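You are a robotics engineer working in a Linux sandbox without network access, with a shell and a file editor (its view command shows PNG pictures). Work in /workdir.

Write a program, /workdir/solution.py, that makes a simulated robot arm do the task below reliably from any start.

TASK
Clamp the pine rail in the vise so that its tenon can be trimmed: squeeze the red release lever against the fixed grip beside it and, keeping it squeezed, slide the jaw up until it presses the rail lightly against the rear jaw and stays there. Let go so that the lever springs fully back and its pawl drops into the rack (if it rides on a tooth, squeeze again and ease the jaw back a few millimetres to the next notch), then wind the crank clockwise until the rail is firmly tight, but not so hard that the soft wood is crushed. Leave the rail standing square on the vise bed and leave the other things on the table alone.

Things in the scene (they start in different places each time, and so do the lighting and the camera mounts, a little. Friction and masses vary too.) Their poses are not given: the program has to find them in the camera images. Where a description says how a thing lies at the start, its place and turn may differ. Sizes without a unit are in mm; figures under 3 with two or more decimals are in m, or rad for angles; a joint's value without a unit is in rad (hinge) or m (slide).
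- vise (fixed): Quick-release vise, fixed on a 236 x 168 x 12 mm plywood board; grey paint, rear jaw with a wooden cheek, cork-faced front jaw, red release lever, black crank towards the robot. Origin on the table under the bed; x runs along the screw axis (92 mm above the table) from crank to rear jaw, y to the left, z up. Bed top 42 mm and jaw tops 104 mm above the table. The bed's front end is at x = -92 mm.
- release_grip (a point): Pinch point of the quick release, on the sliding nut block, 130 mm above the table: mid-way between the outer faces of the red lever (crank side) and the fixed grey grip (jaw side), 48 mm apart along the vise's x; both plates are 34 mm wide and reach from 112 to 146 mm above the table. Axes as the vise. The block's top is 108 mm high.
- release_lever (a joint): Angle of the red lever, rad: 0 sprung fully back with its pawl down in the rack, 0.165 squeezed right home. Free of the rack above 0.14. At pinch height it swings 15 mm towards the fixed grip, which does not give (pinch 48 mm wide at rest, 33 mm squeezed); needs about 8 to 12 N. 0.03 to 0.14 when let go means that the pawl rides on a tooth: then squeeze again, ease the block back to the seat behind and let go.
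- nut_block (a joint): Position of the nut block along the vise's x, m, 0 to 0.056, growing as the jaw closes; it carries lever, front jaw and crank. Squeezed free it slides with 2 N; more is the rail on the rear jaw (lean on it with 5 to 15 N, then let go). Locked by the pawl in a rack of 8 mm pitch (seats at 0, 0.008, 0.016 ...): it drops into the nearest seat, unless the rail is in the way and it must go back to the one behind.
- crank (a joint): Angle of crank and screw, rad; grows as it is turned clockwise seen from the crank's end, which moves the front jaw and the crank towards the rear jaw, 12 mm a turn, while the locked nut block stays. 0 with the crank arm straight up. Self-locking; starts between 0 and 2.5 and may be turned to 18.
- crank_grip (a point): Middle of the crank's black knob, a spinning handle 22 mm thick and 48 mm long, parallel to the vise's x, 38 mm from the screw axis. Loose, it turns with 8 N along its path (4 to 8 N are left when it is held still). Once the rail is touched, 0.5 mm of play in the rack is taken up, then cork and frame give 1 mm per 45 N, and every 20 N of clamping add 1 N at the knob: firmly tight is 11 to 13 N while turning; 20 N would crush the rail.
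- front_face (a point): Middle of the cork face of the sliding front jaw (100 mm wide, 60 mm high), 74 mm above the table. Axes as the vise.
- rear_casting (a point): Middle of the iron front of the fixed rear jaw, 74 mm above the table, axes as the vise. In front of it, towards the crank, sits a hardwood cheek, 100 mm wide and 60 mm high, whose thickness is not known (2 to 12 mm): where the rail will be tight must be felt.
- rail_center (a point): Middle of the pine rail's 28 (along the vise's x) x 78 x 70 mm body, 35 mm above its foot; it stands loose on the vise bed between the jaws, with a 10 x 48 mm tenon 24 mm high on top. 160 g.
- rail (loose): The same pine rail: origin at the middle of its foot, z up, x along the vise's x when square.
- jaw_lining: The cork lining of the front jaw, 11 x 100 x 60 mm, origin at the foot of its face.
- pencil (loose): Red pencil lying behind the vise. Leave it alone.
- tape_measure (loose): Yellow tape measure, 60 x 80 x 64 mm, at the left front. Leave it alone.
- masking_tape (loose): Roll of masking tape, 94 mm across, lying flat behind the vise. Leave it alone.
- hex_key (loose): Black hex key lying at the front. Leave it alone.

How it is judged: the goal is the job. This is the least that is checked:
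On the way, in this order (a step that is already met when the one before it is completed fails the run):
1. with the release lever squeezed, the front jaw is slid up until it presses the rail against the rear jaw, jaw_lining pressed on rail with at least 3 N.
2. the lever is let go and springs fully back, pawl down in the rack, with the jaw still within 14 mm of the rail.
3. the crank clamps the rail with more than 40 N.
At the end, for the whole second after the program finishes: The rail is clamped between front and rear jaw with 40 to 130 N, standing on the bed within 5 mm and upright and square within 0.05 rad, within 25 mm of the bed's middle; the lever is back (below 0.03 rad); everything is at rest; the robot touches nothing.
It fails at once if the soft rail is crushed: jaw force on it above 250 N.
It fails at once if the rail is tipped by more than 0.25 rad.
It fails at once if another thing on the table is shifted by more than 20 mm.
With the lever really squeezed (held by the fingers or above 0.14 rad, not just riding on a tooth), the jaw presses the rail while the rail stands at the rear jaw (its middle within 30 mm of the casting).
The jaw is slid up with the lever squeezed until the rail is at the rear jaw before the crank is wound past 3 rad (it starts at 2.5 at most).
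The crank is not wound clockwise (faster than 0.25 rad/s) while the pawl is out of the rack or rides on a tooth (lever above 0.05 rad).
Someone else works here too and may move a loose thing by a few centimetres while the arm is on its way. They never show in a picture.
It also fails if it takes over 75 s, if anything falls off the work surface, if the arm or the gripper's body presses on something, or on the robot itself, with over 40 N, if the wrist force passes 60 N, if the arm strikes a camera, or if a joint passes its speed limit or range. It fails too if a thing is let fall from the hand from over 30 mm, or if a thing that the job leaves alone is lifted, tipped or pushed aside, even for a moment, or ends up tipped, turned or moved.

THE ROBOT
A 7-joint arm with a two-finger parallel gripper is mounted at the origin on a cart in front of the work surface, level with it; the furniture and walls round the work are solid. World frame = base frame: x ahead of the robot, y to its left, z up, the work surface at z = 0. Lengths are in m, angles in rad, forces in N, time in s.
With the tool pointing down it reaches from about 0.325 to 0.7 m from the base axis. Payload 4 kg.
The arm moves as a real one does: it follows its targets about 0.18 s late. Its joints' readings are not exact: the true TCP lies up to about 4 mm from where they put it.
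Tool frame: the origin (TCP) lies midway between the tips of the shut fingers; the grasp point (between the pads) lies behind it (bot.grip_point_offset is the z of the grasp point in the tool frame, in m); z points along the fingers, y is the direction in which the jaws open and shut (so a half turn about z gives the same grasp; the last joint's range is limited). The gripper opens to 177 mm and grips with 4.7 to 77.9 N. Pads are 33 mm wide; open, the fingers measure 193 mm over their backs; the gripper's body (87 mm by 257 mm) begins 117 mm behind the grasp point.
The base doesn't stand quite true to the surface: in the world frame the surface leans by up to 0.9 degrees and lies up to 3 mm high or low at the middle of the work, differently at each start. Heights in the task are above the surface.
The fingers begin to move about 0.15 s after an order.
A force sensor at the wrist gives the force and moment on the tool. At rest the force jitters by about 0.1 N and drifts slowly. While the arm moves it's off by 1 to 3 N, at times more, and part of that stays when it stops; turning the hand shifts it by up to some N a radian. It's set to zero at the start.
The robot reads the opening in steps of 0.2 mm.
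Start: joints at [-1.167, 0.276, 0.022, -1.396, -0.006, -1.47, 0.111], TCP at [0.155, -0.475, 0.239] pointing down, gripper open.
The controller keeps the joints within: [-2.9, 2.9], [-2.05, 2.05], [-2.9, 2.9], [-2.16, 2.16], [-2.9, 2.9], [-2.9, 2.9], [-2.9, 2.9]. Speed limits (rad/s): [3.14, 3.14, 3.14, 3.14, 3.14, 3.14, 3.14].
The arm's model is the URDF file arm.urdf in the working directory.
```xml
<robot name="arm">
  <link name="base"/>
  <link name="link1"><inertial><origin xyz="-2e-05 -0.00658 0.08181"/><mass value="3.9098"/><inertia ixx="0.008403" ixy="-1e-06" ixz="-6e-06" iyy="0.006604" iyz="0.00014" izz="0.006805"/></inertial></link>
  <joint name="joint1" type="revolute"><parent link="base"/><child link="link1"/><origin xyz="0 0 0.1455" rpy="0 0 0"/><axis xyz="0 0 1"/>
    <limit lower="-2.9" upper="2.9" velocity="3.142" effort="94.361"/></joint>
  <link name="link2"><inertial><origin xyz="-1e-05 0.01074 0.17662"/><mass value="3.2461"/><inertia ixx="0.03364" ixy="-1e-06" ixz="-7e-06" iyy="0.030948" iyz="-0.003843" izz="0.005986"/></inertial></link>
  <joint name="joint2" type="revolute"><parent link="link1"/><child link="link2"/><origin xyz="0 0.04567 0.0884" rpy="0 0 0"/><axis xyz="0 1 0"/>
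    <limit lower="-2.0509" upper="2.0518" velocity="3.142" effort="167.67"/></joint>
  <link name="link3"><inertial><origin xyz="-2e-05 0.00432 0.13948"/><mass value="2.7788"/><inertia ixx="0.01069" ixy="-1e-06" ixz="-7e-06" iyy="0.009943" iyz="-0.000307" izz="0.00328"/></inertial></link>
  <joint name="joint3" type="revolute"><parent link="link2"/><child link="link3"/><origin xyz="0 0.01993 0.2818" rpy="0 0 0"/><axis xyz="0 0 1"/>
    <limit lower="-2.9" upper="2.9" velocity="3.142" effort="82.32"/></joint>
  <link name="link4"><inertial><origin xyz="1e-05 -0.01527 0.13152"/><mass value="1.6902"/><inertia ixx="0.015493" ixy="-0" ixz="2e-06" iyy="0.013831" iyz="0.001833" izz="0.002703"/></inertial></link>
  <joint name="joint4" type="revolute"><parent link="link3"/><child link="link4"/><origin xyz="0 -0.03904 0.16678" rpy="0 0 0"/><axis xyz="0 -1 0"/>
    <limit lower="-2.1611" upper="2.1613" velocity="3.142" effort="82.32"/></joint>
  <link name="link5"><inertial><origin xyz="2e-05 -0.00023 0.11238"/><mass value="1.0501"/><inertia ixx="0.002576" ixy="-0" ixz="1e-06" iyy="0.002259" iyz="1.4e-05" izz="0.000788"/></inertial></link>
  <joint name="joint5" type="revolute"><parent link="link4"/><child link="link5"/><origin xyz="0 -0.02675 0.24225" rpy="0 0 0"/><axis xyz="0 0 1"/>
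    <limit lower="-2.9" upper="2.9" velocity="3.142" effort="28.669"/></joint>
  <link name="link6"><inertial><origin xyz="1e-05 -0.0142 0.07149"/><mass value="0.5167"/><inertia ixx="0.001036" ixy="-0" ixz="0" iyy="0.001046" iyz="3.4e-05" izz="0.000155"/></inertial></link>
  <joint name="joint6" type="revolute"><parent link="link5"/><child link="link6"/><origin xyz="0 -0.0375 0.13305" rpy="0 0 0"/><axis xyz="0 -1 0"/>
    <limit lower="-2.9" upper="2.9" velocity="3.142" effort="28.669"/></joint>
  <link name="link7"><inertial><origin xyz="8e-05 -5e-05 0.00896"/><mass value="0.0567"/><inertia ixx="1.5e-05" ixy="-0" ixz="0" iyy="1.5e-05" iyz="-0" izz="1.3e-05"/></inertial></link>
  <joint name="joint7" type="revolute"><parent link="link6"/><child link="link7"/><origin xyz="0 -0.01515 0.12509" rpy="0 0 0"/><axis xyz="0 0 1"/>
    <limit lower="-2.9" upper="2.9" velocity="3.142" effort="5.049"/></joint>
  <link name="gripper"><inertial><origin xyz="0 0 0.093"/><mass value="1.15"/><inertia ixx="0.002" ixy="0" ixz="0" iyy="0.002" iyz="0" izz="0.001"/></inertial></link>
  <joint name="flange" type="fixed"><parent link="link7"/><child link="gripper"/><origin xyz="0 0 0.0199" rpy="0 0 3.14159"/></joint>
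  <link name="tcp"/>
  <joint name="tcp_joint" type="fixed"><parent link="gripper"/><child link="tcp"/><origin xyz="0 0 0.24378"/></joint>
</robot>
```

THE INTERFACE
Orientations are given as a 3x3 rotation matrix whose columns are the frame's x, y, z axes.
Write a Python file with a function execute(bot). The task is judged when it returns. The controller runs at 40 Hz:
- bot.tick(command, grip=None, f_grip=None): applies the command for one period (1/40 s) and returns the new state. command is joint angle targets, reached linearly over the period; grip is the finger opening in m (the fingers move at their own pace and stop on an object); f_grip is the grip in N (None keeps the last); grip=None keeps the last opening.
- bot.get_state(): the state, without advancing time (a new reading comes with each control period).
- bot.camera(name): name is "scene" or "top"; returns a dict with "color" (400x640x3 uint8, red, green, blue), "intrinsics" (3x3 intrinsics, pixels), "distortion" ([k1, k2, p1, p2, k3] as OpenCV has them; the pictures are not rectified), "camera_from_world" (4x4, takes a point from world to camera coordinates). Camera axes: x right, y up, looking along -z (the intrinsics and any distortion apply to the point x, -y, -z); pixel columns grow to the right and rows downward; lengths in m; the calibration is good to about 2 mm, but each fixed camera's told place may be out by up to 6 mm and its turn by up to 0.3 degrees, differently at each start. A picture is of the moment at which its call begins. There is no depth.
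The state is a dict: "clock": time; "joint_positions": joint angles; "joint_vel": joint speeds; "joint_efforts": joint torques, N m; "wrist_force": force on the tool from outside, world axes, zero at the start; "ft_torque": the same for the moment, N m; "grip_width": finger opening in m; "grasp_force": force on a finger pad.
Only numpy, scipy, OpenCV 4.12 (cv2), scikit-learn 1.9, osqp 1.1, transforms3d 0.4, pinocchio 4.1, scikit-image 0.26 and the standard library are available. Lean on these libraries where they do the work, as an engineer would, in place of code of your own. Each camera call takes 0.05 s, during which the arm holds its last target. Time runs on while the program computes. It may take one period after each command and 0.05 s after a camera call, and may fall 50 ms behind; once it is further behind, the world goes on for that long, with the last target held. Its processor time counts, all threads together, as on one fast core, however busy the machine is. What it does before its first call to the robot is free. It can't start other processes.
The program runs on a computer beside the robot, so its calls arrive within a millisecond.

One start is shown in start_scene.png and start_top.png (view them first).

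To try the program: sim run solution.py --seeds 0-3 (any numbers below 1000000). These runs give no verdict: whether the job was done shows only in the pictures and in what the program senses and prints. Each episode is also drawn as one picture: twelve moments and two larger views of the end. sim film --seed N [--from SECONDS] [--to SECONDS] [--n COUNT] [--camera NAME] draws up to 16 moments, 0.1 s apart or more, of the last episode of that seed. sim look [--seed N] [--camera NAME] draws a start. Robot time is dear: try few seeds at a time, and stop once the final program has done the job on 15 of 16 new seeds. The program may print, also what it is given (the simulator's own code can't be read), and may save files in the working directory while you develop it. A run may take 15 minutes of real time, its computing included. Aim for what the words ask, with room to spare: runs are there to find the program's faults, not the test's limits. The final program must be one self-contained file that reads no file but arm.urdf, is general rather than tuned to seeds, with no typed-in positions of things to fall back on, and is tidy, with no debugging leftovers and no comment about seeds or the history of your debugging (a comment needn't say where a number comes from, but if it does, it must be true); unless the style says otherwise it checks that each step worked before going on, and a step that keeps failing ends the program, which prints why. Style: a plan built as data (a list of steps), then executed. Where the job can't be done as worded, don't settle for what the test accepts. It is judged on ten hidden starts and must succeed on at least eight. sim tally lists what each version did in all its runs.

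View /workdir/start_scene.png

View /workdir/start_top.png

```bash
cd /workdir; ls -la; cat arm.urdf | head -60; sim --help; nproc; which python python3
```

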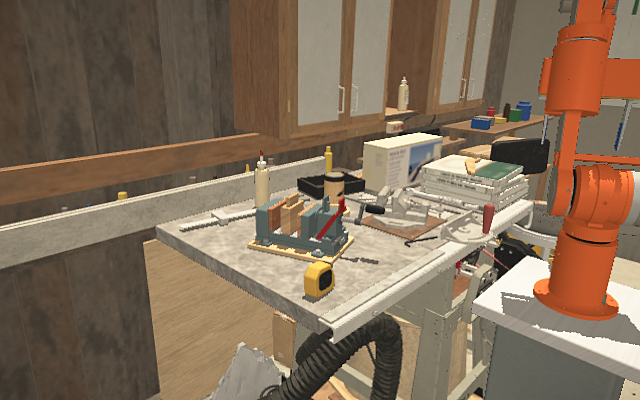

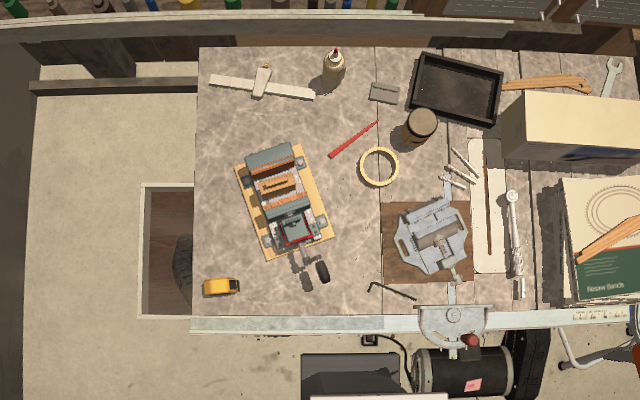

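```text
total 768
drwxr-xr-x  3 agent agent   4096 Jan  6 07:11 .
drwxr-xr-x 23 root  root    4096 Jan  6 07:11 ..
-rw-r--r--  1 agent agent   3474 Jan  1  1970 arm.urdf
drwxr-xr-x  2 agent agent   4096 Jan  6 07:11 pics
-rw-r--r--  1 agent agent 386489 Jan  1  1970 start_scene.png
-rw-r--r--  1 agent agent 377830 Jan  1  1970 start_top.png
<robot name="arm">
  <link name="base"/>
  <link name="link1"><inertial><origin xyz="-2e-05 -0.00658 0.08181"/><mass value="3.9098"/><inertia ixx="0.008403" ixy="-1e-06" ixz="-6e-06" iyy="0.006604" iyz="0.00014" izz="0.006805"/></inertial></link>
  <joint name="joint1" type="revolute"><parent link="base"/><child link="link1"/><origin xyz="0 0 0.1455" rpy="0 0 0"/><axis xyz="0 0 1"/>
    <limit lower="-2.9" upper="2.9" velocity="3.142" effort="94.361"/></joint>
  <link name="link2"><inertial><origin xyz="-1e-05 0.01074 0.17662"/><mass value="3.2461"/><inertia ixx="0.03364" ixy="-1e-06" ixz="-7e-06" iyy="0.030948" iyz="-0.003843" izz="0.005986"/></inertial></link>
  <joint name="joint2" type="revolute"><parent link="link1"/><child link="link2"/><origin xyz="0 0.04567 0.0884" rpy="0 0 0"/><axis xyz="0 1 0"/>
    <limit lower="-2.0509" upper="2.0518" velocity="3.142" effort="167.67"/></joint>
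  <link name="link3"><inertial><origin xyz="-2e-05 0.00432 0.13948"/><mass value="2.7788"/><inertia ixx="0.01069" ixy="-1e-06" ixz="-7e-06" iyy="0.009943" iyz="-0.000307" izz="0.00328"/></inertial></link>
  <joint name="joint3" type="revolute"><parent link="link2"/><child link="link3"/><origin xyz="0 0.01993 0.2818" rpy="0 0 0"/><axis xyz="0 0 1"/>
    <limit lower="-2.9" upper="2.9" velocity="3.142" effort="82.32"/></joint>
  <link name="link4"><inertial><origin xyz="1e-05 -0.01527 0.13152"/><mass value="1.6902"/><inertia ixx="0.015493" ixy="-0" ixz="2e-06" iyy="0.013831" iyz="0.001833" izz="0.002703"/></inertial></link>
  <joint name="joint4" type="revolute"><parent link="link3"/><child link="link4"/><origin xyz="0 -0.03904 0.16678" rpy="0 0 0"/><axis xyz="0 -1 0"/>
    <limit lower="-2.1611" upper="2.1613" velocity="3.142" effort="82.32"/></joint>
  <link name="link5"><inertial><origin xyz="2e-05 -0.00023 0.11238"/><mass value="1.0501"/><inertia ixx="0.002576" ixy="-0" ixz="1e-06" iyy="0.002259" iyz="1.4e-05" izz="0.000788"/></inertial></link>
  <joint name="joint5" type="revolute"><parent link="link4"/><child link="link5"/><origin xyz="0 -0.02675 0.24225" rpy="0 0 0"/><axis xyz="0 0 1"/>
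    <limit lower="-2.9" upper="2.9" velocity="3.142" effort="28.669"/></joint>
  <link name="link6"><inertial><origin xyz="1e-05 -0.0142 0.07149"/><mass value="0.5167"/><inertia ixx="0.001036" ixy="-0" ixz="0" iyy="0.001046" iyz="3.4e-05" izz="0.000155"/></inertial></link>
  <joint name="joint6" type="revolute"><parent link="link5"/><child link="link6"/><origin xyz="0 -0.0375 0.13305" rpy="0 0 0"/><axis xyz="0 -1 0"/>
    <limit lower="-2.9" upper="2.9" velocity="3.142" effort="28.669"/></joint>
  <link name="link7"><inertial><origin xyz="8e-05 -5e-05 0.00896"/><mass value="0.0567"/><inertia ixx="1.5e-05" ixy="-0" ixz="0" iyy="1.5e-05" iyz="-0" izz="1.3e-05"/></inertial></link>
  <joint name="joint7" type="revolute"><parent link="link6"/><child link="link7"/><origin xyz="0 -0.01515 0.12509" rpy="0 0 0"/><axis xyz="0 0 1"/>
    <limit lower="-2.9" upper="2.9" velocity="3.142" effort="5.049"/></joint>
  <link name="gripper"><inertial><origin xyz="0 0 0.093"/><mass value="1.15"/><inertia ixx="0.002" ixy="0" ixz="0" iyy="0.002" iyz="0" izz="0.001"/></inertial></link>
  <joint name="flange" type="fixed"><parent link="link7"/><child link="gripper"/><origin xyz="0 0 0.0199" rpy="0 0 3.14159"/></joint>
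  <link name="tcp"/>
  <joint name="tcp_joint" type="fixed"><parent link="gripper"/><child link="tcp"/><origin xyz="0 0 0.24378"/></joint>
</robot>usage: sim [-h] {run,look,film,tally} ...

positional arguments:
  {run,look,film,tally}

options:
  -h, --help            show this help message and exit
4
/bin/python
/bin/python3
```

```bash
cd /workdir; sim run --help; sim look --help; sim film --help; sim tally; ls pics; for s in 0 1 2; do sim look --seed $s; done; python -c "import matplotlib, PIL; print('ok')"
```

```text
usage: sim run [-h] [--seeds SEEDS] [--film] program

positional arguments:
  program

options:
  -h, --help     show this help message and exit
  --seeds SEEDS
  --film
usage: sim look [-h] [--seed SEED] [--camera CAMERA]

options:
  -h, --help       show this help message and exit
  --seed SEED
  --camera CAMERA
usage: sim film [-h] [--seed SEED] [--from START] [--to STOP] [--n N]
                [--camera CAMERA]

options:
  -h, --help       show this help message and exit
  --seed SEED
  --from START
  --to STOP
  --n N
  --camera CAMERA
no runs yet
picture: /workdir/pics/look_1.png
picture: /workdir/pics/look_2.png
picture: /workdir/pics/look_3.png
Traceback (most recent call last):
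  File "<string>", line 1, in <module>
    import matplotlib, PIL; print('ok')
    ^^^^^^^^^^^^^^^^^^^^^^
ModuleNotFoundError: No module named 'matplotlib'
```

```bash
cd /workdir; mkdir -p data; cat > cap.py <<'E'
import numpy as np, pickle, os, time
def execute(bot):
    d={n:bot.camera(n) for n in ('scene','top')}
    d['top2']=bot.camera('top')
    d['state']=bot.get_state()
    k=len(os.listdir('data'))
    pickle.dump(d,open(f'data/c{k}.pk','wb'))
    print(k,bot.grip_point_offset,[a for a in dir(bot) if a[0]!='_'])
    if k==0:
        print(d['state'])
    for n in ('scene','top'):
        print(d[n]['intrinsics'].ravel(),d[n]['distortion'],np.linalg.inv(d[n]['camera_from_world']).round(3))
E
sim run cap.py --seeds 0-7; ls data pics
```

View /workdir/pics/look_1.png

```text
seed 0: ran (1.45 s)
  peaks (forces smoothed over 0.04 s; joint_speed as a share of its limit): {'wrist_N': 0.01, 'joint_speed': 0.0}
  printed:
    0 -0.0115 ['IKError', 'camera', 'get_state', 'grip_point_offset', 'tick']
    {'clock': 0.15, 'joint_positions': array([-1.16549117,  0.27570113,  0.02609815, -1.4000576 , -0.00405155,
           -1.4685938 ,  0.11155381]), 'joint_vel': array([-0.00124568,  0.0003434 ,  0.00071041,  0.00035918,  0.00201461,
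            0.00168656, -0.00095741]), 'joint_efforts': array([-1.26822415e-02, -2.82386414e+01, -9.60299748e-01,  1.16721777e+01,
           -1.01178191e+00,  7.68891806e-02, -7.86218592e-03]), 'wrist_force': array([ 0.00215361,  0.0440553 , -0.04667135]), 'ft_torque': array([ 0.00089303, -0.00799563, -0.0028512 ]), 'grasp_force': 0.0, 'grip_width': 0.17743399999999998}
    [441.68092064   0.         318.70022173   0.         441.68092064
     197.90634894   0.           0.           1.        ] [0.0308795 0.        0.        0.        0.       ] [[-0.741  0.199 -0.641 -0.174]
     [-0.67  -0.264  0.694  0.973]
     [-0.031  0.944  0.329  0.489]
     [ 0.     0.     0.     1.   ]]
    [599.50734706   0.         310.75891515   0.         599.50734706
     193.07235143   0.           0.           1.        ] [-0.19720574  0.          0.          0.          0.        ] [[ 0.003  0.985 -0.171  0.396]
     [-1.     0.002 -0.006  0.173]
     [-0.006  0.171  0.985  1.399]
     [ 0.     0.     0.     1.   ]]
seed 1: ran (1.45 s)
  peaks (forces smoothed over 0.04 s; joint_speed as a share of its limit): {'wrist_N': 0.74, 'joint_speed': 0.0}
  printed:
    1 -0.0115 ['IKError', 'camera', 'get_state', 'grip_point_offset', 'tick']
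    [441.68092064   0.         318.70022173   0.         441.68092064
     197.90634894   0.           0.           1.        ] [0.0308795 0.        0.        0.        0.       ] [[-0.719  0.235 -0.654 -0.152]
     [-0.695 -0.237  0.679  0.996]
     [ 0.005  0.943  0.334  0.491]
     [ 0.     0.     0.     1.   ]]
    [599.50734706   0.         310.75891515   0.         599.50734706
     193.07235143   0.           0.           1.        ] [-0.19720574  0.          0.          0.          0.        ] [[-0.019  0.991 -0.135  0.413]
     [-1.    -0.018  0.007  0.175]
     [ 0.005  0.135  0.991  1.395]
     [ 0.     0.     0.     1.   ]]
seed 2: ran (1.45 s)
  peaks (forces smoothed over 0.04 s; joint_speed as a share of its limit): {'wrist_N': 0.61, 'joint_speed': 0.0}
  printed:
    2 -0.0115 ['IKError', 'camera', 'get_state', 'grip_point_offset', 'tick']
    [441.68092064   0.         318.70022173   0.         441.68092064
     197.90634894   0.           0.           1.        ] [0.0308795 0.        0.        0.        0.       ] [[-0.726  0.226 -0.65  -0.18 ]
     [-0.688 -0.248  0.682  0.972]
     [-0.007  0.942  0.336  0.494]
     [ 0.     0.     0.     1.   ]]
    [599.50734706   0.         310.75891515   0.         599.50734706
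     193.07235143   0.           0.           1.        ] [-0.19720574  0.          0.          0.          0.        ] [[-0.029  0.985 -0.17   0.378]
     [-0.999 -0.032 -0.013  0.152]
     [-0.018  0.169  0.985  1.42 ]
     [ 0.     0.     0.     1.   ]]
seed 3: ran (1.45 s)
  peaks (forces smoothed over 0.04 s; joint_speed as a share of its limit): {'wrist_N': 0.68, 'joint_speed': 0.0}
  printed:
    3 -0.0115 ['IKError', 'camera', 'get_state', 'grip_point_offset', 'tick']
    [441.68092064   0.         318.70022173   0.         441.68092064
     197.90634894   0.           0.           1.        ] [0.0308795 0.        0.        0.        0.       ] [[-0.716  0.226 -0.66  -0.177]
     [-0.698 -0.219  0.682  0.987]
     [ 0.009  0.949  0.315  0.482]
     [ 0.     0.     0.     1.   ]]
    [599.50734706   0.         310.75891515   0.         599.50734706
     193.07235143   0.           0.           1.        ] [-0.19720574  0.          0.          0.          0.        ] [[-0.012  0.985 -0.169  0.376]
     [-1.    -0.014 -0.007  0.16 ]
     [-0.009  0.169  0.986  1.41 ]
     [ 0.     0.     0.     1.   ]]
seed 4: ran (1.45 s)
  peaks (forces smoothed over 0.04 s; joint_speed as a share of its limit): {'wrist_N': 0.67, 'joint_speed': 0.0}
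  printed:
    5 -0.0115 ['IKError', 'camera', 'get_state', 'grip_point_offset', 'tick']
    [441.68092064   0.         318.70022173   0.         441.68092064
     197.90634894   0.           0.           1.        ] [0.0308795 0.        0.        0.        0.       ] [[-0.727  0.246 -0.641 -0.158]
     [-0.686 -0.239  0.687  1.001]
     [ 0.016  0.939  0.343  0.511]
     [ 0.     0.     0.     1.   ]]
    [599.50734706   0.         310.75891515   0.         599.50734706
     193.07235143   0.           0.           1.        ] [-0.19720574  0.          0.          0.          0.        ] [[-0.033  0.986 -0.165  0.41 ]
     [-0.999 -0.031  0.012  0.176]
     [ 0.006  0.165  0.986  1.393]
     [ 0.     0.     0.     1.   ]]
seed 5: ran (1.45 s)
  peaks (forces smoothed over 0.04 s; joint_speed as a share of its limit): {'wrist_N': 0.6, 'joint_speed': 0.0}
  printed:
    4 -0.0115 ['IKError', 'camera', 'get_state', 'grip_point_offset', 'tick']
    [441.68092064   0.         318.70022173   0.         441.68092064
     197.90634894   0.           0.           1.        ] [0.0308795 0.        0.        0.        0.       ] [[-0.719  0.2   -0.666 -0.167]
     [-0.695 -0.235  0.68   0.999]
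     [-0.02   0.951  0.308  0.491]
     [ 0.     0.     0.     1.   ]]
    [599.50734706   0.         310.75891515   0.         599.50734706
     193.07235143   0.           0.           1.        ] [-0.19720574  0.          0.          0.          0.        ] [[-0.02   0.984 -0.179  0.372]
     [-1.    -0.021 -0.008  0.154]
     [-0.012  0.178  0.984  1.418]
     [ 0.     0.     0.     1.   ]]
seed 6: ran (1.45 s)
  peaks (forces smoothed over 0.04 s; joint_speed as a share of its limit): {'wrist_N': 0.15, 'joint_speed': 0.0}
  printed:
    6 -0.0115 ['IKError', 'camera', 'get_state', 'grip_point_offset', 'tick']
    [441.68092064   0.         318.70022173   0.         441.68092064
     197.90634894   0.           0.           1.        ] [0.0308795 0.        0.        0.        0.       ] [[-0.734  0.214 -0.645 -0.151]
     [-0.679 -0.253  0.689  1.004]
     [-0.015  0.943  0.331  0.518]
     [ 0.     0.     0.     1.   ]]
    [599.50734706   0.         310.75891515   0.         599.50734706
     193.07235143   0.           0.           1.        ] [-0.19720574  0.          0.          0.          0.        ] [[ 0.024  0.988 -0.153  0.395]
     [-1.     0.023 -0.007  0.15 ]
     [-0.004  0.153  0.988  1.424]
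     [ 0.     0.     0.     1.   ]]
seed 7: ran (1.45 s)
  peaks (forces smoothed over 0.04 s; joint_speed as a share of its limit): {'wrist_N': 0.59, 'joint_speed': 0.0}
  printed:
    7 -0.0115 ['IKError', 'camera', 'get_state', 'grip_point_offset', 'tick']
    [441.68092064   0.         318.70022173   0.         441.68092064
     197.90634894   0.           0.           1.        ] [0.0308795 0.        0.        0.        0.       ] [[-0.721  0.19  -0.666 -0.191]
     [-0.692 -0.234  0.683  0.978]
     [-0.026  0.954  0.3    0.482]
     [ 0.     0.     0.     1.   ]]
    [599.50734706   0.         310.75891515   0.         599.50734706
     193.07235143   0.           0.           1.        ] [-0.19720574  0.          0.          0.          0.        ] [[-0.016  0.987 -0.162  0.387]
     [-1.    -0.013  0.015  0.166]
     [ 0.013  0.162  0.987  1.389]
     [ 0.     0.     0.     1.   ]]
8 run
data:
c0.pk
c1.pk
c2.pk
c3.pk
c4.pk
c5.pk
c6.pk
c7.pk

pics:
look_1.png
look_2.png
look_3.png
```

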